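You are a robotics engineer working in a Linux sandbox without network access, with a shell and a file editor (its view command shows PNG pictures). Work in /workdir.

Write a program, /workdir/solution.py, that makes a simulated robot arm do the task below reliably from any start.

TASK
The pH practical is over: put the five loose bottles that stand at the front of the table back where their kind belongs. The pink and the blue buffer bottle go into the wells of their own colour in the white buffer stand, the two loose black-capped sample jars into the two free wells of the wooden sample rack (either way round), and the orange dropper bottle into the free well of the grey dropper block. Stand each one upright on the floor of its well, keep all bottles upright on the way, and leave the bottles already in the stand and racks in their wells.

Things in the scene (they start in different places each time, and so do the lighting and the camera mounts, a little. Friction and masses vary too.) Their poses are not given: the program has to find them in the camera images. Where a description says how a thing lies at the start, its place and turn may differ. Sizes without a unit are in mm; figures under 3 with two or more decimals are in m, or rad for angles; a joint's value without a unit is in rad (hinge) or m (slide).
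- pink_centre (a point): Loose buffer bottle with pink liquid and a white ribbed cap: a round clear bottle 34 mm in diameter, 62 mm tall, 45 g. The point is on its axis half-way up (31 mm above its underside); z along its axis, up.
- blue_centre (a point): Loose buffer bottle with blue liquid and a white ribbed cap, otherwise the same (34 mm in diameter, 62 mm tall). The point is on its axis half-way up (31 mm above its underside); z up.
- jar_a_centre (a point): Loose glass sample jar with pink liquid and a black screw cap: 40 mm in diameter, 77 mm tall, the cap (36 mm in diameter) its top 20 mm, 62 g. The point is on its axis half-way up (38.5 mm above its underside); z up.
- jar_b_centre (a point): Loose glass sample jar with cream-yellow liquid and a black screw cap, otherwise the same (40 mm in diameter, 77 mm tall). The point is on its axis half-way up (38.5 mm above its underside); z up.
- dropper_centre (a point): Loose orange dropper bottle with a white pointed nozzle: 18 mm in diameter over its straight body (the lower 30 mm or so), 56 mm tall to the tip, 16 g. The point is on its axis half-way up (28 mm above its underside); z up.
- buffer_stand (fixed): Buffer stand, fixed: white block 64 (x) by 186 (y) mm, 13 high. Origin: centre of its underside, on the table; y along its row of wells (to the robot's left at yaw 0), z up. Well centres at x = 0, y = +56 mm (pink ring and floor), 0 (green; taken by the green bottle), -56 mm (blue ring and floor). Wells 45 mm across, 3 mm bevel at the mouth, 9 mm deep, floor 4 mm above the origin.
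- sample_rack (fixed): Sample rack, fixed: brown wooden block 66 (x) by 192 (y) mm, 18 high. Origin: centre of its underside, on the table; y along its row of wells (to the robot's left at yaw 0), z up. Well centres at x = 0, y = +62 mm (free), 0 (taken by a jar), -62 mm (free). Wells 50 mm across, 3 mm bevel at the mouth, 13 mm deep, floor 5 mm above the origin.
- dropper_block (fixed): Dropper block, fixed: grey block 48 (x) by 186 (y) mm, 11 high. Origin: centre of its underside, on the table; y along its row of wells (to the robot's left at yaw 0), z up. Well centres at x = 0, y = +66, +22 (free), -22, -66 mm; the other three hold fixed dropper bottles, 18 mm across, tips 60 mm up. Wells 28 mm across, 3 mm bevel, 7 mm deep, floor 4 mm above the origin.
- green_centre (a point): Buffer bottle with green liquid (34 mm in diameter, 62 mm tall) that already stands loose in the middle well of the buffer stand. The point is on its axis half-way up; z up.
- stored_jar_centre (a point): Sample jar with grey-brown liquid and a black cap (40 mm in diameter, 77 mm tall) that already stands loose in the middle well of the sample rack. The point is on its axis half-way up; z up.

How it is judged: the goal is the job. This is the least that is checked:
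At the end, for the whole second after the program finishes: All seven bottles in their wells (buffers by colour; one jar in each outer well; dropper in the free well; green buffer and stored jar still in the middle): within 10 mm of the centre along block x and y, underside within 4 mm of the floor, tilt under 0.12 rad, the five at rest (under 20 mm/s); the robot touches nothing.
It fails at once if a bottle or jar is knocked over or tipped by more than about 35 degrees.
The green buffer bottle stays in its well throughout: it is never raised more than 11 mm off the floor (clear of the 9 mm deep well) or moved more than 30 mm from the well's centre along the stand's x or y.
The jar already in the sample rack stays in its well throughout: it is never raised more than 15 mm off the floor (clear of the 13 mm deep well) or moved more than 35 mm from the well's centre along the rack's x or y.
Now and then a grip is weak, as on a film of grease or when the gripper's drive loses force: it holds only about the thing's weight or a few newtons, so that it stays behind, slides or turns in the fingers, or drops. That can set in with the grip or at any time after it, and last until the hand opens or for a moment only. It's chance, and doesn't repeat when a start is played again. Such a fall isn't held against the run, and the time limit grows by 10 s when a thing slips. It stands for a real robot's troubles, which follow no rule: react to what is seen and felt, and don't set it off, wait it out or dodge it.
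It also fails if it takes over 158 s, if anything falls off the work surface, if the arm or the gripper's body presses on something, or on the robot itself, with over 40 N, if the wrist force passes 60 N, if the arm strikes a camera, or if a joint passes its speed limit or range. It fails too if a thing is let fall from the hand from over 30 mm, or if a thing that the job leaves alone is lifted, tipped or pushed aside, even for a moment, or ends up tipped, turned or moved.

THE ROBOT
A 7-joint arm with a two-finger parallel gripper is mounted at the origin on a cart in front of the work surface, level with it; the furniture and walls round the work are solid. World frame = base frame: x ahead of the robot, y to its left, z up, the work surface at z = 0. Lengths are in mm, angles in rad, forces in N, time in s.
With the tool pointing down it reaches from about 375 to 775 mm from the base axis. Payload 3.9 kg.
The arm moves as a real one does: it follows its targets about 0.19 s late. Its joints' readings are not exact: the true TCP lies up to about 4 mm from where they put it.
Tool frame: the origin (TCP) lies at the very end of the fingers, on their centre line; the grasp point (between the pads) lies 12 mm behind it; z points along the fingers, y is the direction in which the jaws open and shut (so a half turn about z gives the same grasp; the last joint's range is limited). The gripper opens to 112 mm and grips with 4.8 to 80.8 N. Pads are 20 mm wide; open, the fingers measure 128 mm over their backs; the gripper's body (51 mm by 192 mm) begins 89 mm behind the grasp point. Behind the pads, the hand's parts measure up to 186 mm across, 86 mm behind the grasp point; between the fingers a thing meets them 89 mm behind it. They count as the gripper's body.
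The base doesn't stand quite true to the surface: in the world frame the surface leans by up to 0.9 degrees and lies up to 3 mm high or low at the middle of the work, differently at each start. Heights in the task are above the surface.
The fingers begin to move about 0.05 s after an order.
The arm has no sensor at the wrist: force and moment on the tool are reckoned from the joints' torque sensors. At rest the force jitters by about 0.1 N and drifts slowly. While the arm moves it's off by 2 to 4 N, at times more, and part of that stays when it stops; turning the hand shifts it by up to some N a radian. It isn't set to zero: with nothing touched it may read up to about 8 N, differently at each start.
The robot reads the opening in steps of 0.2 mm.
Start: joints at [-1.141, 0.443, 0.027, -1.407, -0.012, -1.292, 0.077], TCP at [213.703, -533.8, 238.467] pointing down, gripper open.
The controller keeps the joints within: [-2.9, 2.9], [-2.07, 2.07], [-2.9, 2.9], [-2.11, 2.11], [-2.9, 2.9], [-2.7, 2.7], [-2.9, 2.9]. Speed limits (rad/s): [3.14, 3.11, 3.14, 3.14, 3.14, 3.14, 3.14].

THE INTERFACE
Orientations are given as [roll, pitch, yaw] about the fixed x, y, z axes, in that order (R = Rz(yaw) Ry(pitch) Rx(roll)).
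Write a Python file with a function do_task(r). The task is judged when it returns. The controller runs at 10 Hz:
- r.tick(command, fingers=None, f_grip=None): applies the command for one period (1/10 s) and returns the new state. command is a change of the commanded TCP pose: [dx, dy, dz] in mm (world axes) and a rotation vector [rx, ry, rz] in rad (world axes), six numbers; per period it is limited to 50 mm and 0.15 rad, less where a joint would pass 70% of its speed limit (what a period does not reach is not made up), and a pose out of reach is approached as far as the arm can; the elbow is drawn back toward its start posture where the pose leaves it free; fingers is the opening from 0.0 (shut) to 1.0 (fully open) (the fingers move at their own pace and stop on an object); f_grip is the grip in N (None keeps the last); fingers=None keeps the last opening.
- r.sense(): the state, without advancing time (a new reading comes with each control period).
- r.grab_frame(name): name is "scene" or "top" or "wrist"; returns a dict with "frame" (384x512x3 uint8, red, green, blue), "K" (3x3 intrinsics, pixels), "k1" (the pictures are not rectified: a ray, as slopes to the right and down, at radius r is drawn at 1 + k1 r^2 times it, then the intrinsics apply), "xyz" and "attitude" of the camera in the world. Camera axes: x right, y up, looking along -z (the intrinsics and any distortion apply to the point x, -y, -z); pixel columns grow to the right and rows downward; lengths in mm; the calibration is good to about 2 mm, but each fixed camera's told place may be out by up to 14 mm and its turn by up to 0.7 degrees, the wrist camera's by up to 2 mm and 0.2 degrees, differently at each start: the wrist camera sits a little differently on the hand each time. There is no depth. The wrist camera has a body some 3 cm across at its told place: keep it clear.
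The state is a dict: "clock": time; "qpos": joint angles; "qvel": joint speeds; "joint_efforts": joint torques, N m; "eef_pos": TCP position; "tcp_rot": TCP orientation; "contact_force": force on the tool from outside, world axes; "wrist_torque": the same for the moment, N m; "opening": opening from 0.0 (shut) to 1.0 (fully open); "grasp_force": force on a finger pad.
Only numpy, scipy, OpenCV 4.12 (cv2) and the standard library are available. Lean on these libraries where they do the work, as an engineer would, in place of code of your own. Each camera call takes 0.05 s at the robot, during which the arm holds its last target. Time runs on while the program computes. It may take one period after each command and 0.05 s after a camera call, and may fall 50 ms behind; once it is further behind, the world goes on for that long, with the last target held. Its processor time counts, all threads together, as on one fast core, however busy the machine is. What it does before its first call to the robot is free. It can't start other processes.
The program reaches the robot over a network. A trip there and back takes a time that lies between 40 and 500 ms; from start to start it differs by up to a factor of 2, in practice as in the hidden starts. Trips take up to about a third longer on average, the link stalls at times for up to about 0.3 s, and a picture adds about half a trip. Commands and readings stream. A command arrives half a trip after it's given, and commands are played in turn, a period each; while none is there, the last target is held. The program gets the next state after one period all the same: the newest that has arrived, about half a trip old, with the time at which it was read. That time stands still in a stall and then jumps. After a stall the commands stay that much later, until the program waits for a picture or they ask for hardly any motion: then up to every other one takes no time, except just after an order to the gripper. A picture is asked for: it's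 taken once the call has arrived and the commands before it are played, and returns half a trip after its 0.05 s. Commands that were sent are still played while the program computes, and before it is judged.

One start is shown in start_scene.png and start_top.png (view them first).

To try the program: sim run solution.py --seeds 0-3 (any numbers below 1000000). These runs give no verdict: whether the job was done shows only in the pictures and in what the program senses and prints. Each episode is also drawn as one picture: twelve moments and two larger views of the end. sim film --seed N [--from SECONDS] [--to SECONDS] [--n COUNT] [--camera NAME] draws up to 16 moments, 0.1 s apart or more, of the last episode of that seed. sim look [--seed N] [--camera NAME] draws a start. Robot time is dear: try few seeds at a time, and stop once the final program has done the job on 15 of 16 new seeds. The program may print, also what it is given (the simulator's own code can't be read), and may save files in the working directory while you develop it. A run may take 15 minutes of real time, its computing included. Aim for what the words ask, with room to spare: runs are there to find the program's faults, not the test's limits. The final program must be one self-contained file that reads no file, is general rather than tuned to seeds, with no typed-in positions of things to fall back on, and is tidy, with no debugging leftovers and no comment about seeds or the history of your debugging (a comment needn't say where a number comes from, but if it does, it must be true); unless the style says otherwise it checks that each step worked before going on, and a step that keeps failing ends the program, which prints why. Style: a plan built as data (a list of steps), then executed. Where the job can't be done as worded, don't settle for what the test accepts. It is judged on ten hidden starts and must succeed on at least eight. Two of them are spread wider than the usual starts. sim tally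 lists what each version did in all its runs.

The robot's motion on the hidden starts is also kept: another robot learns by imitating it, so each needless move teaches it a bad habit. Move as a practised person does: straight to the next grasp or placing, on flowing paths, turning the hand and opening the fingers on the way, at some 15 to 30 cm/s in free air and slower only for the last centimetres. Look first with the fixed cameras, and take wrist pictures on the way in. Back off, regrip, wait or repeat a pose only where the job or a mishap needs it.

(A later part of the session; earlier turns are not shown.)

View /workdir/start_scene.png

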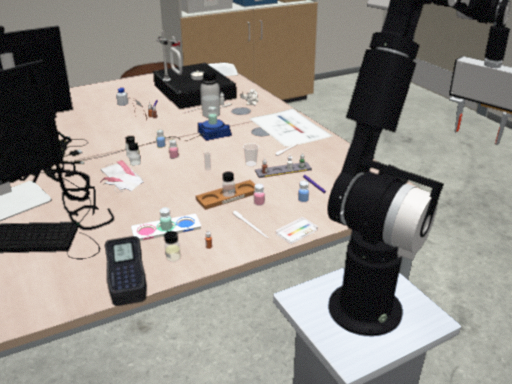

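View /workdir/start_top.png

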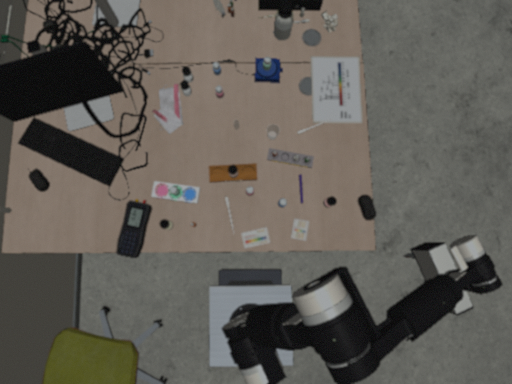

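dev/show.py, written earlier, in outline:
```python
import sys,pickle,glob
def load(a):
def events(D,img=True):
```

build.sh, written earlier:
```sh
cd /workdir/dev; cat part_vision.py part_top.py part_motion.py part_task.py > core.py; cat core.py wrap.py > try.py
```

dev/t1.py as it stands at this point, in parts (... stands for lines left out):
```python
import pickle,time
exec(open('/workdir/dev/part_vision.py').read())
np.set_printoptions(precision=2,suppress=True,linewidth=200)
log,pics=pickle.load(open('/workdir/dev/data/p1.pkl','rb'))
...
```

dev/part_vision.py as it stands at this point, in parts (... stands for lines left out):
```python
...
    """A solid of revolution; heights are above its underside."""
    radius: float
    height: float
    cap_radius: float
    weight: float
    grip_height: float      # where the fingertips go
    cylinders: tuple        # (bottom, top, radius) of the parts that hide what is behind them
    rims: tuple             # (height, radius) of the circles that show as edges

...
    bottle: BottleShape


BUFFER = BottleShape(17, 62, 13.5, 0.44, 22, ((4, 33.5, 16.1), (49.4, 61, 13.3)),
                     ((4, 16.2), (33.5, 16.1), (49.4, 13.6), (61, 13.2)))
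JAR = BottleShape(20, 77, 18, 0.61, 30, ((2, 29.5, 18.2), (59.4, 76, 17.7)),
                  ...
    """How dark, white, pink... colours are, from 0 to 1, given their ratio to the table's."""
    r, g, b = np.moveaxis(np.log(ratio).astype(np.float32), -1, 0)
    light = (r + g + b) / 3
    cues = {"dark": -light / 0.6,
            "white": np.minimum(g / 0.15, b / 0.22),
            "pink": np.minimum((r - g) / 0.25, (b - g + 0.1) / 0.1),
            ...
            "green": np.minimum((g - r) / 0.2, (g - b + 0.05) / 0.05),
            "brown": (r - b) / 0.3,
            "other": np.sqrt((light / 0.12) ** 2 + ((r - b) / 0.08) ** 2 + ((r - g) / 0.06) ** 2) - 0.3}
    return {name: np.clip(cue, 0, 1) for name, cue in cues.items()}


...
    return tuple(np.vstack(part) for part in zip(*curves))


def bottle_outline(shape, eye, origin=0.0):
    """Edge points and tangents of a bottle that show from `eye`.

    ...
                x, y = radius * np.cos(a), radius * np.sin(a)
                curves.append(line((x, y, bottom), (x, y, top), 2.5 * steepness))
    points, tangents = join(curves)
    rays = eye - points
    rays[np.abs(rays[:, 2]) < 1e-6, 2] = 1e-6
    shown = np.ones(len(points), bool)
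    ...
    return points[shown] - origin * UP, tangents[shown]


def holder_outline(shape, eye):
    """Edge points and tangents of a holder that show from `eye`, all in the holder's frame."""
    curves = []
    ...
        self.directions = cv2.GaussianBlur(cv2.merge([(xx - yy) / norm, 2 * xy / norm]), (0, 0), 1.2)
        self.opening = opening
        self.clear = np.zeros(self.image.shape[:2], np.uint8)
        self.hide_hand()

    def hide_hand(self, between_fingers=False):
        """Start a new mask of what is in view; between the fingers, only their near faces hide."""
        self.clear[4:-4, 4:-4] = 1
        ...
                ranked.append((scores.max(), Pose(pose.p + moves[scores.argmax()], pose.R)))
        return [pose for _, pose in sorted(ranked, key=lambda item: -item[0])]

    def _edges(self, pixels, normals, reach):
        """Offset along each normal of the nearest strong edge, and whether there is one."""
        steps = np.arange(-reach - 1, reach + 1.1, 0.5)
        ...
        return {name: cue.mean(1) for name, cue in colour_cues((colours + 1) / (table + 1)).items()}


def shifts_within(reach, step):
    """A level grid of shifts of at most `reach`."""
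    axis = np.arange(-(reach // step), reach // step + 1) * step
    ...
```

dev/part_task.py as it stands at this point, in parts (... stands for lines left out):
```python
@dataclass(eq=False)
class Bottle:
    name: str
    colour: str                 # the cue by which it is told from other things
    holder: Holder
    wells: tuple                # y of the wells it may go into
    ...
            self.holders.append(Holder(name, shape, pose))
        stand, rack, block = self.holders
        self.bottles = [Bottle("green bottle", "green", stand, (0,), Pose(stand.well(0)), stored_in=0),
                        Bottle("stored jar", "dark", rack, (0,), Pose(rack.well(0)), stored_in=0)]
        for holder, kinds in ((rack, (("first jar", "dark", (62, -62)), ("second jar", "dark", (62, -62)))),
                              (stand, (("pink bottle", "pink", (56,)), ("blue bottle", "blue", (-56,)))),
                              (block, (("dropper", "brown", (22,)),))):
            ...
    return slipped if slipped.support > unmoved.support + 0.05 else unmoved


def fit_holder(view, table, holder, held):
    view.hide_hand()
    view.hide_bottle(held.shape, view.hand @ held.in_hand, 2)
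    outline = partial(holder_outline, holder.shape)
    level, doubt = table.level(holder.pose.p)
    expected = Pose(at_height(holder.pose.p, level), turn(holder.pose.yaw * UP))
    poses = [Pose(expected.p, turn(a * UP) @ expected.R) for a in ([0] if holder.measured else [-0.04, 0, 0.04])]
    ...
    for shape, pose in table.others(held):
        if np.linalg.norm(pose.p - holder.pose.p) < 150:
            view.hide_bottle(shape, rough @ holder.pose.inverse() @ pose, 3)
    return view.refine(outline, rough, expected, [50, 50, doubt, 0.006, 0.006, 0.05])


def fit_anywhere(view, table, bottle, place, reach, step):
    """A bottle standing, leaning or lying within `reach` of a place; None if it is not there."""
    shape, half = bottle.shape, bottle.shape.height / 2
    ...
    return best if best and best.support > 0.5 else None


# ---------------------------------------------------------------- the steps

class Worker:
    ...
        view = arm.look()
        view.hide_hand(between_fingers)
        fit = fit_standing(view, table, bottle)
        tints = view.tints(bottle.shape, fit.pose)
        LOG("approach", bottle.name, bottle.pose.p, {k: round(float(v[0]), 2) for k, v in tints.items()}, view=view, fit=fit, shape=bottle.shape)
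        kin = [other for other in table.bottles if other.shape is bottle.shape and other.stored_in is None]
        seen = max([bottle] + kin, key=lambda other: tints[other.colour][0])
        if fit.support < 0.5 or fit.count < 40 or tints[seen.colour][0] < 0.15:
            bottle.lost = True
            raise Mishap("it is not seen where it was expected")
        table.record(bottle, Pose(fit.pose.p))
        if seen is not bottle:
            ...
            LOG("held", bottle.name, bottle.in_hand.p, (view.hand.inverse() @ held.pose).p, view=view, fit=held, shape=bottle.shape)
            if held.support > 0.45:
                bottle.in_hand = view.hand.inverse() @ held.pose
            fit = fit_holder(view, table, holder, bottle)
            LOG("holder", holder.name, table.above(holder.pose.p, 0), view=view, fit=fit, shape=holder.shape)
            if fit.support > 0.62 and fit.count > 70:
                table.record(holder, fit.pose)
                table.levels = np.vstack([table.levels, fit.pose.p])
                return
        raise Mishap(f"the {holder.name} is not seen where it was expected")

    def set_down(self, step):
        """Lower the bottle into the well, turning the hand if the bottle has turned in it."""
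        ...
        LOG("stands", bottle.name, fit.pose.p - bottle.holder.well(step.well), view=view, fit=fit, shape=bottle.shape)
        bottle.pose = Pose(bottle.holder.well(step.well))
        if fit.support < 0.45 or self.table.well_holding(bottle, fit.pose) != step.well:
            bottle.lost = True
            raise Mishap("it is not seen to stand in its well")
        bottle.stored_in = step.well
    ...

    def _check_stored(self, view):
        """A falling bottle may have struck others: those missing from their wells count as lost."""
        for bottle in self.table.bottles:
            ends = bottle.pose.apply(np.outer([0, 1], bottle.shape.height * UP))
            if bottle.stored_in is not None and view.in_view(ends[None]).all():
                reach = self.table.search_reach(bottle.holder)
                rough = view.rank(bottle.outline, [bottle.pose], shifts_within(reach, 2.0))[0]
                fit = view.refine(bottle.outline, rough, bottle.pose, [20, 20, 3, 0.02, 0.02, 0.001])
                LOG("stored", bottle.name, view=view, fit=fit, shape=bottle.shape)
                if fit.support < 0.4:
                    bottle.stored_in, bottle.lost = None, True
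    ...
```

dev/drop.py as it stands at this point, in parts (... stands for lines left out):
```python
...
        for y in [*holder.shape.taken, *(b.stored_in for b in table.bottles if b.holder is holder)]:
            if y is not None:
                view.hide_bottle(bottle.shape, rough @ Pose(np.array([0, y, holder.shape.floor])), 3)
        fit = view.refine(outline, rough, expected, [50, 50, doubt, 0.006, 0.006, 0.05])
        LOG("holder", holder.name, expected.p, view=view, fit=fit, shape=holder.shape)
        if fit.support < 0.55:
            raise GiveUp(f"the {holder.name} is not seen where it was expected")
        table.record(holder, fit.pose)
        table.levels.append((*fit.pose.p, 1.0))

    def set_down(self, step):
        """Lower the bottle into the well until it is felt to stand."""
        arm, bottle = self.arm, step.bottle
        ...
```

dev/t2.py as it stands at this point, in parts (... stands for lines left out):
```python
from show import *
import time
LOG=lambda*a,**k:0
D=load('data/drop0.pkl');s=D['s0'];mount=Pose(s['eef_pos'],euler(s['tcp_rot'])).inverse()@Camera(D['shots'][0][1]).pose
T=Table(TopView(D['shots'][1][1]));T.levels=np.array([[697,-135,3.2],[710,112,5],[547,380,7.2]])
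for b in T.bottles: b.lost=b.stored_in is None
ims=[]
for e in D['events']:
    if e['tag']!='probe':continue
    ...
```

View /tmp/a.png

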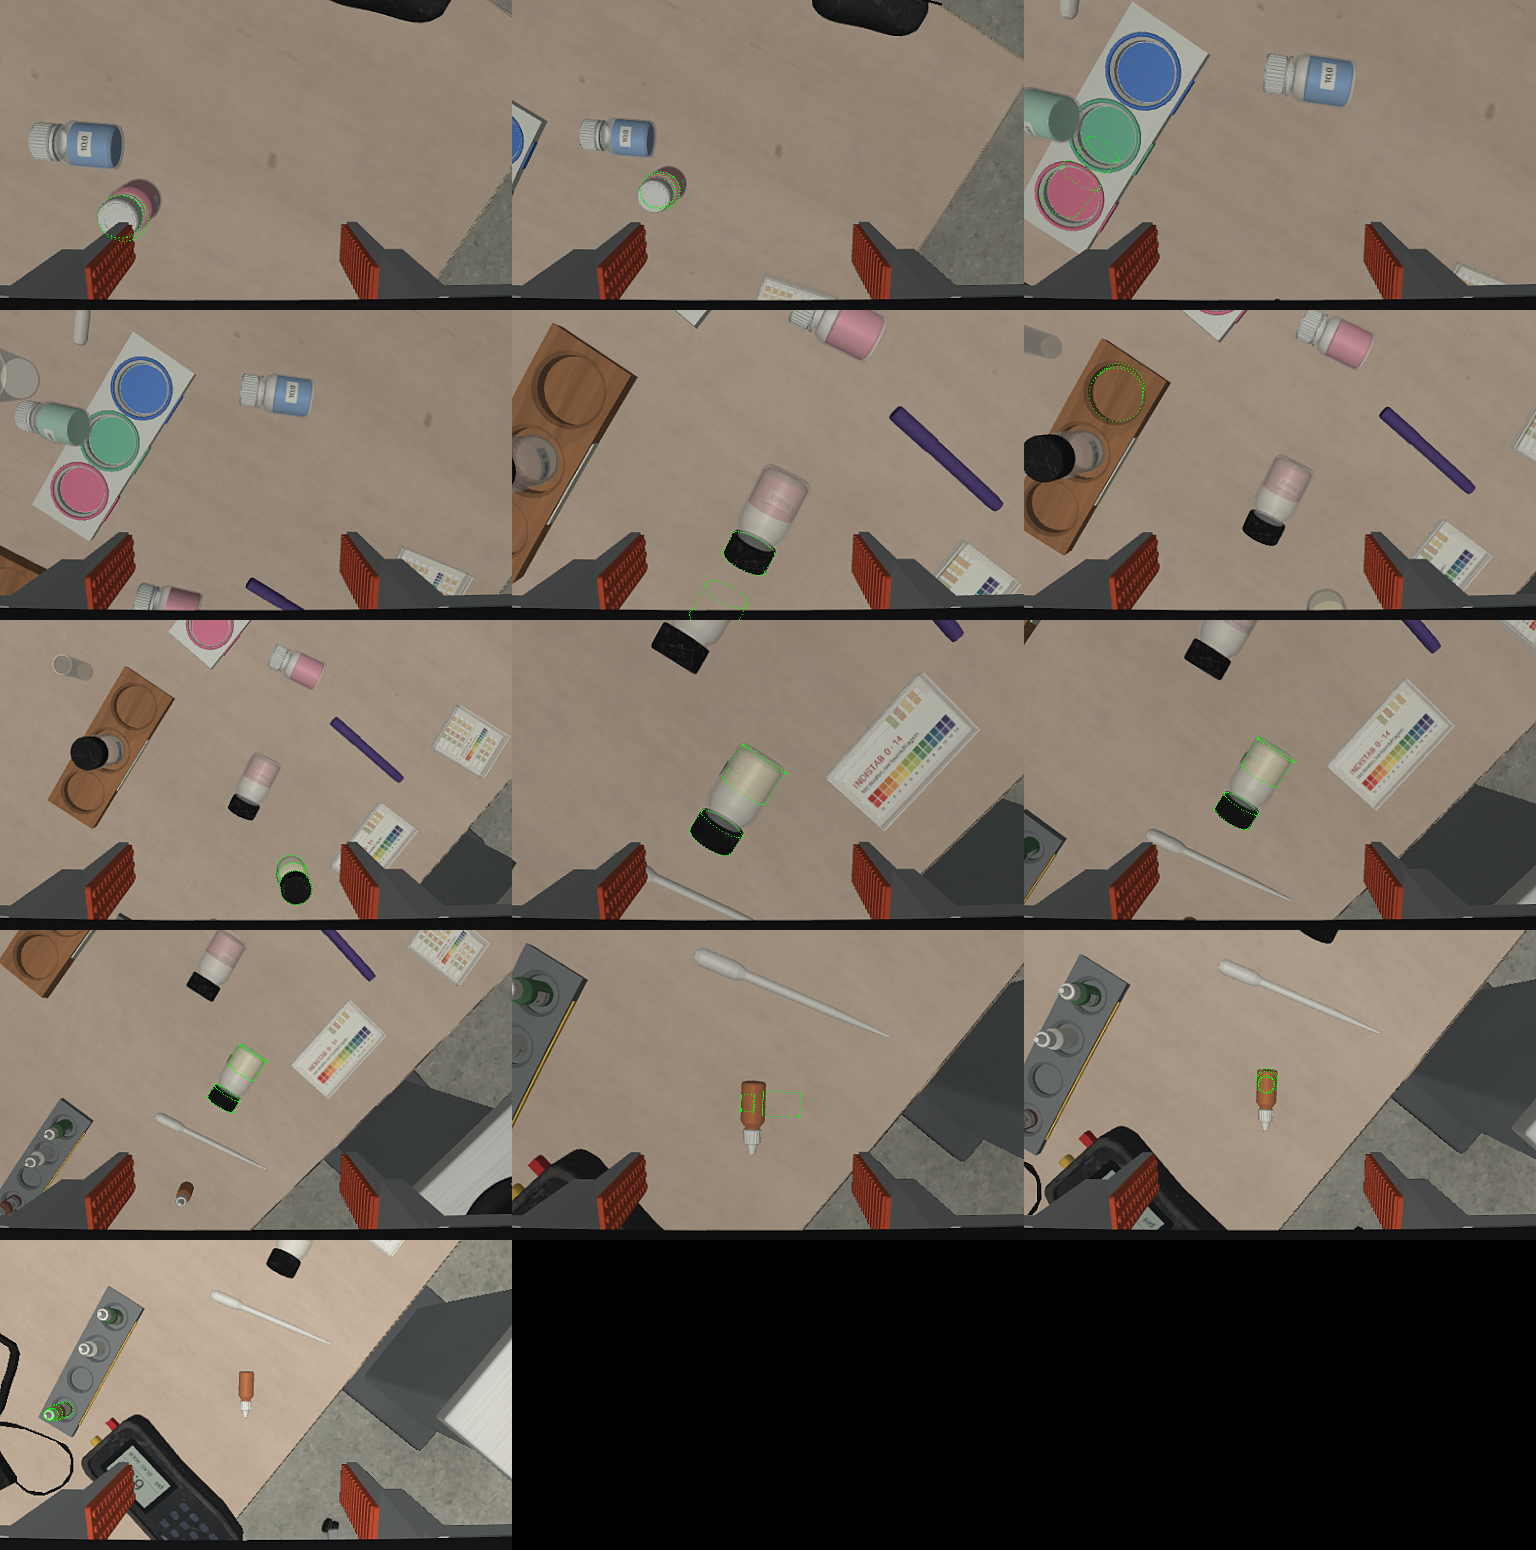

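```bash
cd /workdir/dev; python3 - <<'E'
s=open('part_vision.py').read()
def rep(a,b):
    global s
    assert s.count(a)==1,a
    s=s.replace(a,b)
rep("    cap_radius: float\n","    cap_radius: float\n    cap_colour: str\n")
rep("13.5, 0.44",'13.5, "grey", 0.44');rep("18, 0.61",'18, "black", 0.61');rep("6.5, 0.16",'6.5, "grey", 0.16')
rep("# (bottom, top, radius) of the parts that hide what is behind them","# (bottom, top, radius) of the coloured part of the body and of the cap")
a=s.index("    cues = {\"dark\"");b=s.index("    return {name: np.clip(cue, 0, 1)")
s=s[:a]+'''    tint = np.hypot((r - b) / 0.08, (r - g) / 0.06)
    cues = {"dark": -light / 0.6,
            "black": np.minimum(-light / 0.4 - 1, 1.3 - (r - b) / 0.2),
            "white": np.minimum(g / 0.15, b / 0.22),
            "grey": np.minimum.reduce([(b - r) / 0.1, (0.6 - b + r) / 0.15, (light + 0.9) / 0.3, (0.1 + g - r) / 0.1]),
            "pink": np.minimum((r - g) / 0.2, (b - g + 0.1) / 0.1),
            "blue": np.minimum((b - r - 0.3) / 0.25, (b - g - 0.1) / 0.1),
            "green": np.minimum((g - r - 0.1) / 0.15, (g - b + 0.1) / 0.1),
            "brown": (r - b) / 0.3,
            "tinted": np.minimum(tint - 0.4, (light + 0.7) / 0.2),
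            "other": np.hypot(light / 0.12, tint) - 0.3}
'''+s[b:]
a=s.index("    rays = eye - points");b=s.index("def holder_outline")
s=s[:a]+'''    shown = ~behind(shape.cylinders, points, eye)
    return points[shown] - origin * UP, tangents[shown]


def bottle_patches(shape, eye, origin=0.0):
    """Points that show from `eye` on a bottle's body, on its cap, and just round it."""
    def skin(bottom, top, radius):
        a = np.arange(10) * np.pi / 5
        return np.vstack([np.c_[r * np.cos(a + z), r * np.sin(a + z), np.full_like(a, z)] for z, r in
                          [(bottom, 0.5 * radius), (top, 0.4 * radius), (top, 0.8 * radius),
                           *((z, radius) for z in np.linspace(bottom, top, 5)[1:-1])]])

    eye = eye + origin * UP
    body, cap = (points[~behind(shape.cylinders, points, eye)] for points in (skin(*part) for part in shape.cylinders))
    whole = [(-2, shape.height + 2, shape.radius + 1.5)]
    halo = np.vstack([skin(-7, shape.height + 7, shape.radius + 6), skin(-6, shape.height + 6, shape.radius + 5)])
    halo = halo[~behind(whole, halo + 0.5 * (halo - eye), eye)]
    return [points[::max(1, len(points) // 16)] - origin * UP for points in (body, cap, halo)]


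'''+s[b:]
rep('''def bottle_outline(''','''def behind(cylinders, points, eye):
    """Whether the line from each point to `eye` passes through one of the upright cylinders."""
    rays = eye - points
    rays[np.abs(rays[:, 2]) < 1e-6, 2] = 1e-6
    nearest = -(points[:, :2] * rays[:, :2]).sum(1) / (rays[:, :2] ** 2).sum(1)
    hidden = np.zeros(len(points), bool)
    for bottom, top, radius in cylinders:
        span = (np.array([[bottom + 0.5], [top - 0.5]]) - points[:, 2]) / rays[:, 2]
        enter, leave = np.maximum(np.sort(span, axis=0), 0)
        closest = points[:, :2] + np.clip(nearest, enter, leave)[:, None] * rays[:, :2]
        hidden |= (leave > enter) & (np.hypot(*closest.T) < radius - 0.5)
    return hidden


def bottle_outline(''')
a=s.index("    def rank(");b=s.index("    def _edges")
s=s[:a]+'''    def on_edges(self, outline, pose, shifts):
        """How well an outline at `pose` lies on edges when moved by each of `shifts`."""
        world, _, normals = self._draw(outline, pose)
        every = max(1, len(world) // 110)
        world, (nx, ny) = world[::every], normals[::every].T
        pixels = self.project(world + shifts[:, None])
        shown = sample(self.clear, pixels)
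        seen = sample(self.directions, pixels) * shown[..., None]
        agreement = seen[..., 0] @ (nx * nx - ny * ny) + seen[..., 1] @ (2 * nx * ny)
        return agreement / (shown.sum(1) + 0.3 * len(world))

    def search(self, outline, poses, shifts):
        """The pose, of all `poses` moved by all `shifts`, that lies best on the edges."""
        scores = np.array([self.on_edges(outline, pose, shifts) for pose in poses])
        which, shift = np.unravel_index(scores.argmax(), scores.shape)
        return Pose(poses[which].p + shifts[shift], poses[which].R)

    def colours(self, points):
        """The colour cues at a 2-D array of points, and whether each point shows."""
        pixels = self.project(points)
        return colour_cues((sample(self.smooth, pixels) + 1) / self.table_colour), sample(self.clear, pixels) > 0

    def patch(self, points, pose, shifts=np.zeros((1, 3))):
        """The mean colour cues over the points of a patch at `pose`, for each of `shifts`."""
        if not len(points):
            points = 1e4 * UP[None]
        cues, shown = self.colours(pose.apply(points) + shifts[:, None])
        return {name: (cue * shown).sum(1) / (shown.sum(1) + 1.5) for name, cue in cues.items()}

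'''+s[b:]
a=s.index("    def tints");b=s.index("def shifts_within")
s=s[:a].rstrip()+"\n\n\n"+s[b:]
rep("        self.hide_hand()\n","        self.hide_hand()\n        self.table_colour = np.median(self.image[::6, ::6][self.clear[::6, ::6] > 0], axis=0) + 1\n")
open('part_vision.py','w').write(s)

s=open('part_task.py').read()
import re
s=re.sub(r"view\.rank\((.*)\)\[0\]\n",r"view.search(\1)\n",s)
s=s.replace('"dark", rack','"tinted", rack').replace('"first jar", "dark"','"first jar", "tinted"').replace('"second jar", "dark"','"second jar", "tinted"')
rep("# the cue by which it is told from other things","# of its body")
a=s.index("def fit_anywhere");b=s.index("# ---------------------------------------------------------------- the steps")
s=s[:a]+'''def likeness(view, bottle, centre, shifts=np.zeros((1, 3))):
    """How well the colours on and round a bottle centred at a pose suit it, for each of `shifts`."""
    shape = bottle.shape
    body, cap, halo = (view.patch(points, centre, shifts) for points in
                       bottle_patches(shape, centre.local(view.pose.p), shape.height / 2))
    telling = shape.cap_colour if shape is JAR else bottle.colour
    return np.sqrt(body[bottle.colour] * cap[shape.cap_colour]) - 0.8 * halo[telling]


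def fit_anywhere(view, table, bottle, place, reach, step):
    """A bottle standing, leaning or lying within `reach` of a place; None if it is not there."""
    shape, half = bottle.shape, bottle.shape.height / 2
    outline = partial(bottle_outline, shape, origin=half)
    shifts = shifts_within(reach, step)
    shifts = shifts[np.linalg.norm((place + shifts)[:, :2], axis=1) < 800]
    view.hide_hand()
    for other, pose in table.others(bottle):
        view.hide_bottle(other, pose, 1)
        if other is shape:
            shifts = shifts[np.linalg.norm((place + shifts - pose.p)[:, :2], axis=1) > max(20, 1.6 * shape.radius)]
    poses = [Pose(table.above(place, half + raised)) for raised in (0, bottle.holder.shape.floor, 14)]
    for tilt, raised, count in ((0.35, 8, 8), (0.8, 6, 12), (1.25, 2, 18), (np.pi / 2, 0, 30)):
        height = half * np.cos(tilt) + shape.radius * np.sin(tilt) + raised
        poses += [Pose(table.above(place, height), euler([0, tilt, a])) for a in np.arange(count) * 2 * np.pi / count]
    telling = shape.cap_colour if shape is JAR else bottle.colour
    marked = np.uint8((colour_cues((view.smooth + 1) / view.table_colour)[telling] > 0.5) & (view.clear > 0))
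    marked = cv2.dilate(marked, np.ones((5, 5), np.uint8))
    guesses = []
    for pose in poses:
        patches = bottle_patches(shape, pose.local(view.pose.p), half)
        probe = pose.apply(patches[shape is JAR][-1:])
        moves = shifts[sample(marked, view.project(probe + shifts)[None])[0] > 0] if len(probe) else []
        if len(moves):
            alike = likeness(view, bottle, pose, moves)
            best = np.argsort(-alike)[:40]
            scores = alike[best] + view.on_edges(outline, pose, moves[best])
            guesses.append((scores.max(), Pose(pose.p + moves[best[scores.argmax()]], pose.R)))
    fits = []
    for _, rough in sorted(guesses, key=lambda guess: -guess[0])[:8]:
        upright, flat = rough.tilt < 0.1, rough.tilt > 1.5
        spread = [20, 20, 2, 0.01, 0.01, 0.01] if upright else [20, 20, 1, 0.01, 0.01, 0.2] if flat else [20, 20, 5, 0.2, 0.15, 0.2]
        fit = view.refine(outline, rough, rough, spread, euler([0, 0, rough.yaw]))
        score = likeness(view, bottle, fit.pose)[0] + fit.support + 0.1 * (upright or flat)
        fit.pose = fit.pose @ Pose(-half * UP)
        fits.append((score, fit))
    score, fit = max(fits, key=lambda item: item[0], default=(0, None))
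    LOG("anywhere", [round(float(f[0]), 2) for f in fits], [round(float(f[1].pose.tilt), 1) for f in fits])
    return fit if score > 1.0 else None


'''+s[b:]
a=s.index("        tints = view.tints");b=s.index("            bottle.lost = True\n            raise Mishap(\"it is not seen where it was expected")
s=s[:a]+'''        centre = fit.pose @ Pose(bottle.shape.height / 2 * UP)
        kin = [other for other in table.bottles if other.shape is bottle.shape and other.stored_in is None]
        alike = {other: likeness(view, other, centre)[0] for other in [bottle] + kin}
        seen = max(alike, key=alike.get)
        LOG("approach", bottle.name, bottle.pose.p, [round(float(v), 2) for v in alike.values()], view=view, fit=fit, shape=bottle.shape)
        if fit.support < 0.5 or fit.count < 40 or alike[seen] < 0.15:
'''+s[b:]
rep("    view.hide_bottle(held.shape, view.hand @ held.in_hand, 2)\n","    if held:\n        view.hide_bottle(held.shape, view.hand @ held.in_hand, 2)\n")
rep("def fit_holder(view, table, holder, held):",'def measure_holder(view, table, holder, held=None):\n    """Fit a holder and record where it is; False if too little of it is seen."""')
rep('''    return view.refine(outline, rough, expected, [50, 50, doubt, 0.006, 0.006, 0.05])
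''','''    fit = view.refine(outline, rough, expected, [50, 50, doubt, 0.006, 0.006, 0.05])
    LOG("holder", holder.name, expected.p, view=view, fit=fit, shape=holder.shape)
    if fit.support < 0.62 or fit.count < 70:
        return False
    table.record(holder, fit.pose)
    table.levels = np.vstack([table.levels, fit.pose.p])
    return True
''')
a=s.index("            fit = fit_holder(");b=s.index("                return\n        raise Mishap(f\"the {holder.name}")
s=s[:a]+"            if measure_holder(view, table, holder, bottle):\n"+s[b:]
rep('''        for bottle in self.table.bottles:
            ends''','''        for holder in self.table.holders:
            if not holder.measured and view.in_view(holder.edge_points[None]).mean() > 0.5:
                measure_holder(view, self.table, holder)
        view.hide_hand()
        for bottle in self.table.bottles:
            ends''')
rep('''bottle.stored_in is not None and view.in_view(ends[None]).all():
                reach = self.table.search_reach(bottle.holder)
                rough = view.search(bottle.outline, [bottle.pose], shifts_within(reach, 2.0))
                fit = view.refine(bottle.outline, rough, bottle.pose, [20, 20, 3, 0.02, 0.02, 0.001])
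''','''bottle.stored_in is not None and bottle.holder.measured and view.in_view(ends[None]).all():
                fit = fit_in_well(view, bottle, bottle.stored_in)
''')
open('part_task.py','w').write(s)
s=open('t2.py').read()
s=s.replace("LOG=lambda*a,**k:0","import show\nshow.LOG=lambda*a,**k:print('   ',*a)").replace("for b in T.bottles: b.lost=b.stored_in is None","for b in T.bottles: b.lost=b.stored_in is None\nT.record(T.holders[0],Pose(np.array([697,-135,3.]),T.holders[0].pose.R))")
open('t2.py','w').write(s)
E
sh build.sh; OMP_NUM_THREADS=1 python3 t2.py
```

View /tmp/a.png

```text
    anywhere [1.09, 1.37, 1.42, 1.72, 0.77, 1.11, 1.18, 1.03] [0.3, 1.2, 1.6, 1.6, 0.4, 0.0, 0.0, 0.8]
blue bottle 130.0 [ 563.4 -262.5   18.4] tilt 1.57 head 0.43 sup 0.81 n 146 t 0.42 [(array([ 575.2, -257.1,   13.5]), [-0.65, -0.3, -0.7]), (array([ 570.6, -250.9,   14.9]), [0.65, 0.27, -0.71])] 0.07
    anywhere [1.77, 1.07, 1.11, 1.53, 1.1, 1.18, 1.14, 1.45] [1.6, 1.6, 1.6, 1.6, 1.2, 0.4, 1.6, 1.2]
blue bottle 199.0 [ 563.3 -262.5   18.8] tilt 1.57 head 0.42 sup 0.86 n 146 t 0.38 [(array([ 575.1, -257.1,   13.9]), [-0.65, -0.29, -0.7]), (array([ 570.6, -250.9,   14.9]), [0.64, 0.27, -0.72])] 0.06
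    anywhere [1.15, 1.2, 1.16, 0.97, 1.1, 0.98, 1.13, 1.15] [1.6, 1.6, 1.6, 1.6, 1.6, 1.3, 1.6, 1.6]
pink bottle 130.0 [699.7 -60.5  19.9] tilt 1.58 head -1.94 sup 0.42 n 127 t 0.48 [(array([693.3, -77.3,  12.9]), [0.0, 0.0, -1.0]), (array([585.6, -69.4,  13.3]), [-0.06, 0.0, -1.0])] 0.08
    anywhere [1.08, 1.07, 1.3, 1.23, 1.04, 1.14, 1.34, 1.16] [1.2, 1.2, 1.6, 1.6, 1.3, 1.6, 1.6, 1.2]
pink bottle 199.0 [708.6 -63.4  20. ] tilt 1.57 head -2.10 sup 0.45 n 128 t 0.43 [(array([699.5, -78.9,  13. ]), [0.0, 0.0, -1.0]), (array([ 586.6, -200.3,   12.3]), [-0.04, 0.02, -1.0])] 0.07
    anywhere [1.22, 1.14, 1.04, 0.9, 1.0, 0.98, 1.02, 0.9] [1.6, 1.6, 0.4, 1.3, 0.0, 0.0, 0.0, 1.6]
first jar 132.0 [557.2  -0.3  25.4] tilt 1.58 head 1.84 sup 0.58 n 172 t 0.50 [(array([551.6,  19.9,  20.4]), [0.19, -0.69, -0.7]), (array([558.1,   4.5,  24.9]), [-0.27, 0.65, -0.71])] 0.06
    anywhere [1.15, 1.12, 1.03, 0.59, 0.88, 0.98, 0.98, 1.05] [1.6, 1.6, 1.2, 1.6, 0.8, 0.4, 0.0, 0.0]
first jar 198.0 [559.3   0.6  24.4] tilt 1.57 head 1.87 sup 0.50 n 173 t 0.43 [(array([553. ,  20.6,  19.5]), [0.21, -0.68, -0.7]), (array([558.1,   4.5,  24.9]), [-0.27, 0.64, -0.72])] 0.06
    anywhere [1.76, 1.65, 1.77, 1.22, 1.32, 1.28, 1.44, 1.18] [0.0, 0.0, 0.0, 0.3, 1.6, 1.3, 1.6, 0.2]
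first jar 330.0 [437.3  95.4   7.5] tilt 0.02 head -0.83 sup 0.87 n 106 t 0.61 [(array([437.5,  95.2,  26.5]), [-0.01, 0.01, -1.0]), (array([459.7,  98. ,  23.6]), [0.0, -0.0, -1.0])] 0.06
    anywhere [1.34, 1.64, 1.11, 1.04, 0.92, 0.92, 1.0, 0.94] [1.6, 1.6, 1.2, 1.6, 1.6, 1.3, 0.0, 0.0]
second jar 132.0 [445.   79.7  24.5] tilt 1.57 head 1.76 sup 0.72 n 172 t 0.59 [(array([441.2, 100.4,  19.7]), [0.13, -0.71, -0.7]), (array([457.8, 102.5,  25.5]), [-0.27, 0.64, -0.72])] 0.06
    anywhere [1.37, 1.67, 1.31, 1.07, 0.99, 0.98, 0.7, 1.01] [1.6, 1.6, 1.1, 1.6, 1.6, 0.8, 1.3, 1.3]
second jar 198.0 [445.4  79.8  24.7] tilt 1.58 head 1.76 sup 0.74 n 172 t 0.72 [(array([441.4, 100.4,  19.6]), [0.14, -0.7, -0.7]), (array([457.8, 102.5,  25.6]), [-0.27, 0.65, -0.71])] 0.06
    anywhere [1.7, 1.61, 1.51, 0.97, 0.77, 0.71, 1.01, 1.13] [1.6, 1.6, 1.3, 1.6, 0.9, 0.9, 0.9, 1.6]
second jar 329.0 [445.4  79.8  24.9] tilt 1.58 head 1.76 sup 0.75 n 174 t 0.95 [(array([441.4, 100.4,  19.8]), [0.14, -0.7, -0.7]), (array([457.8, 102.5,  25.6]), [-0.27, 0.65, -0.71])] 0.06
    anywhere [1.61, 1.51, 1.49, 1.6, 1.66, 1.16, 0.91, 1.05] [1.6, 1.3, 0.9, 1.6, 1.3, 0.4, 1.6, 1.6]
dropper 131.0 [389.  271.9  12.6] tilt 1.27 head 2.24 sup 0.76 n 119 t 0.37 [(array([385., 277.,  16.]), [0.44, -0.56, -0.7]), (array([380.6, 275.9,  13. ]), [-0.3, 0.34, -0.89])] 0.06
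    anywhere [1.56, 1.65, 1.54, 1.34, 1.22, 1.7, 0.93, 0.98] [1.3, 1.6, 1.6, 0.7, 0.4, 1.3, 1.3, 1.6]
dropper 198.0 [388.9 271.7  13.9] tilt 1.33 head 2.22 sup 0.82 n 119 t 0.39 [(array([384.9, 277. ,  16. ]), [0.43, -0.57, -0.7]), (array([380.1, 276.5,  12.8]), [-0.33, 0.39, -0.86])] 0.06
    anywhere [1.6, 1.61, 1.59, 1.38, 1.57, 1.29, 1.09, 0.98] [1.4, 1.6, 1.6, 0.8, 1.3, 0.4, 1.6, 1.2]
dropper 329.0 [389.6 270.9  14.9] tilt 1.57 head 2.22 sup 0.75 n 118 t 0.39 [(array([385.4, 276.5,  16. ]), [0.43, -0.57, -0.7]), (array([380.6, 276.1,  12.8]), [-0.49, 0.49, -0.72])] 0.06
```

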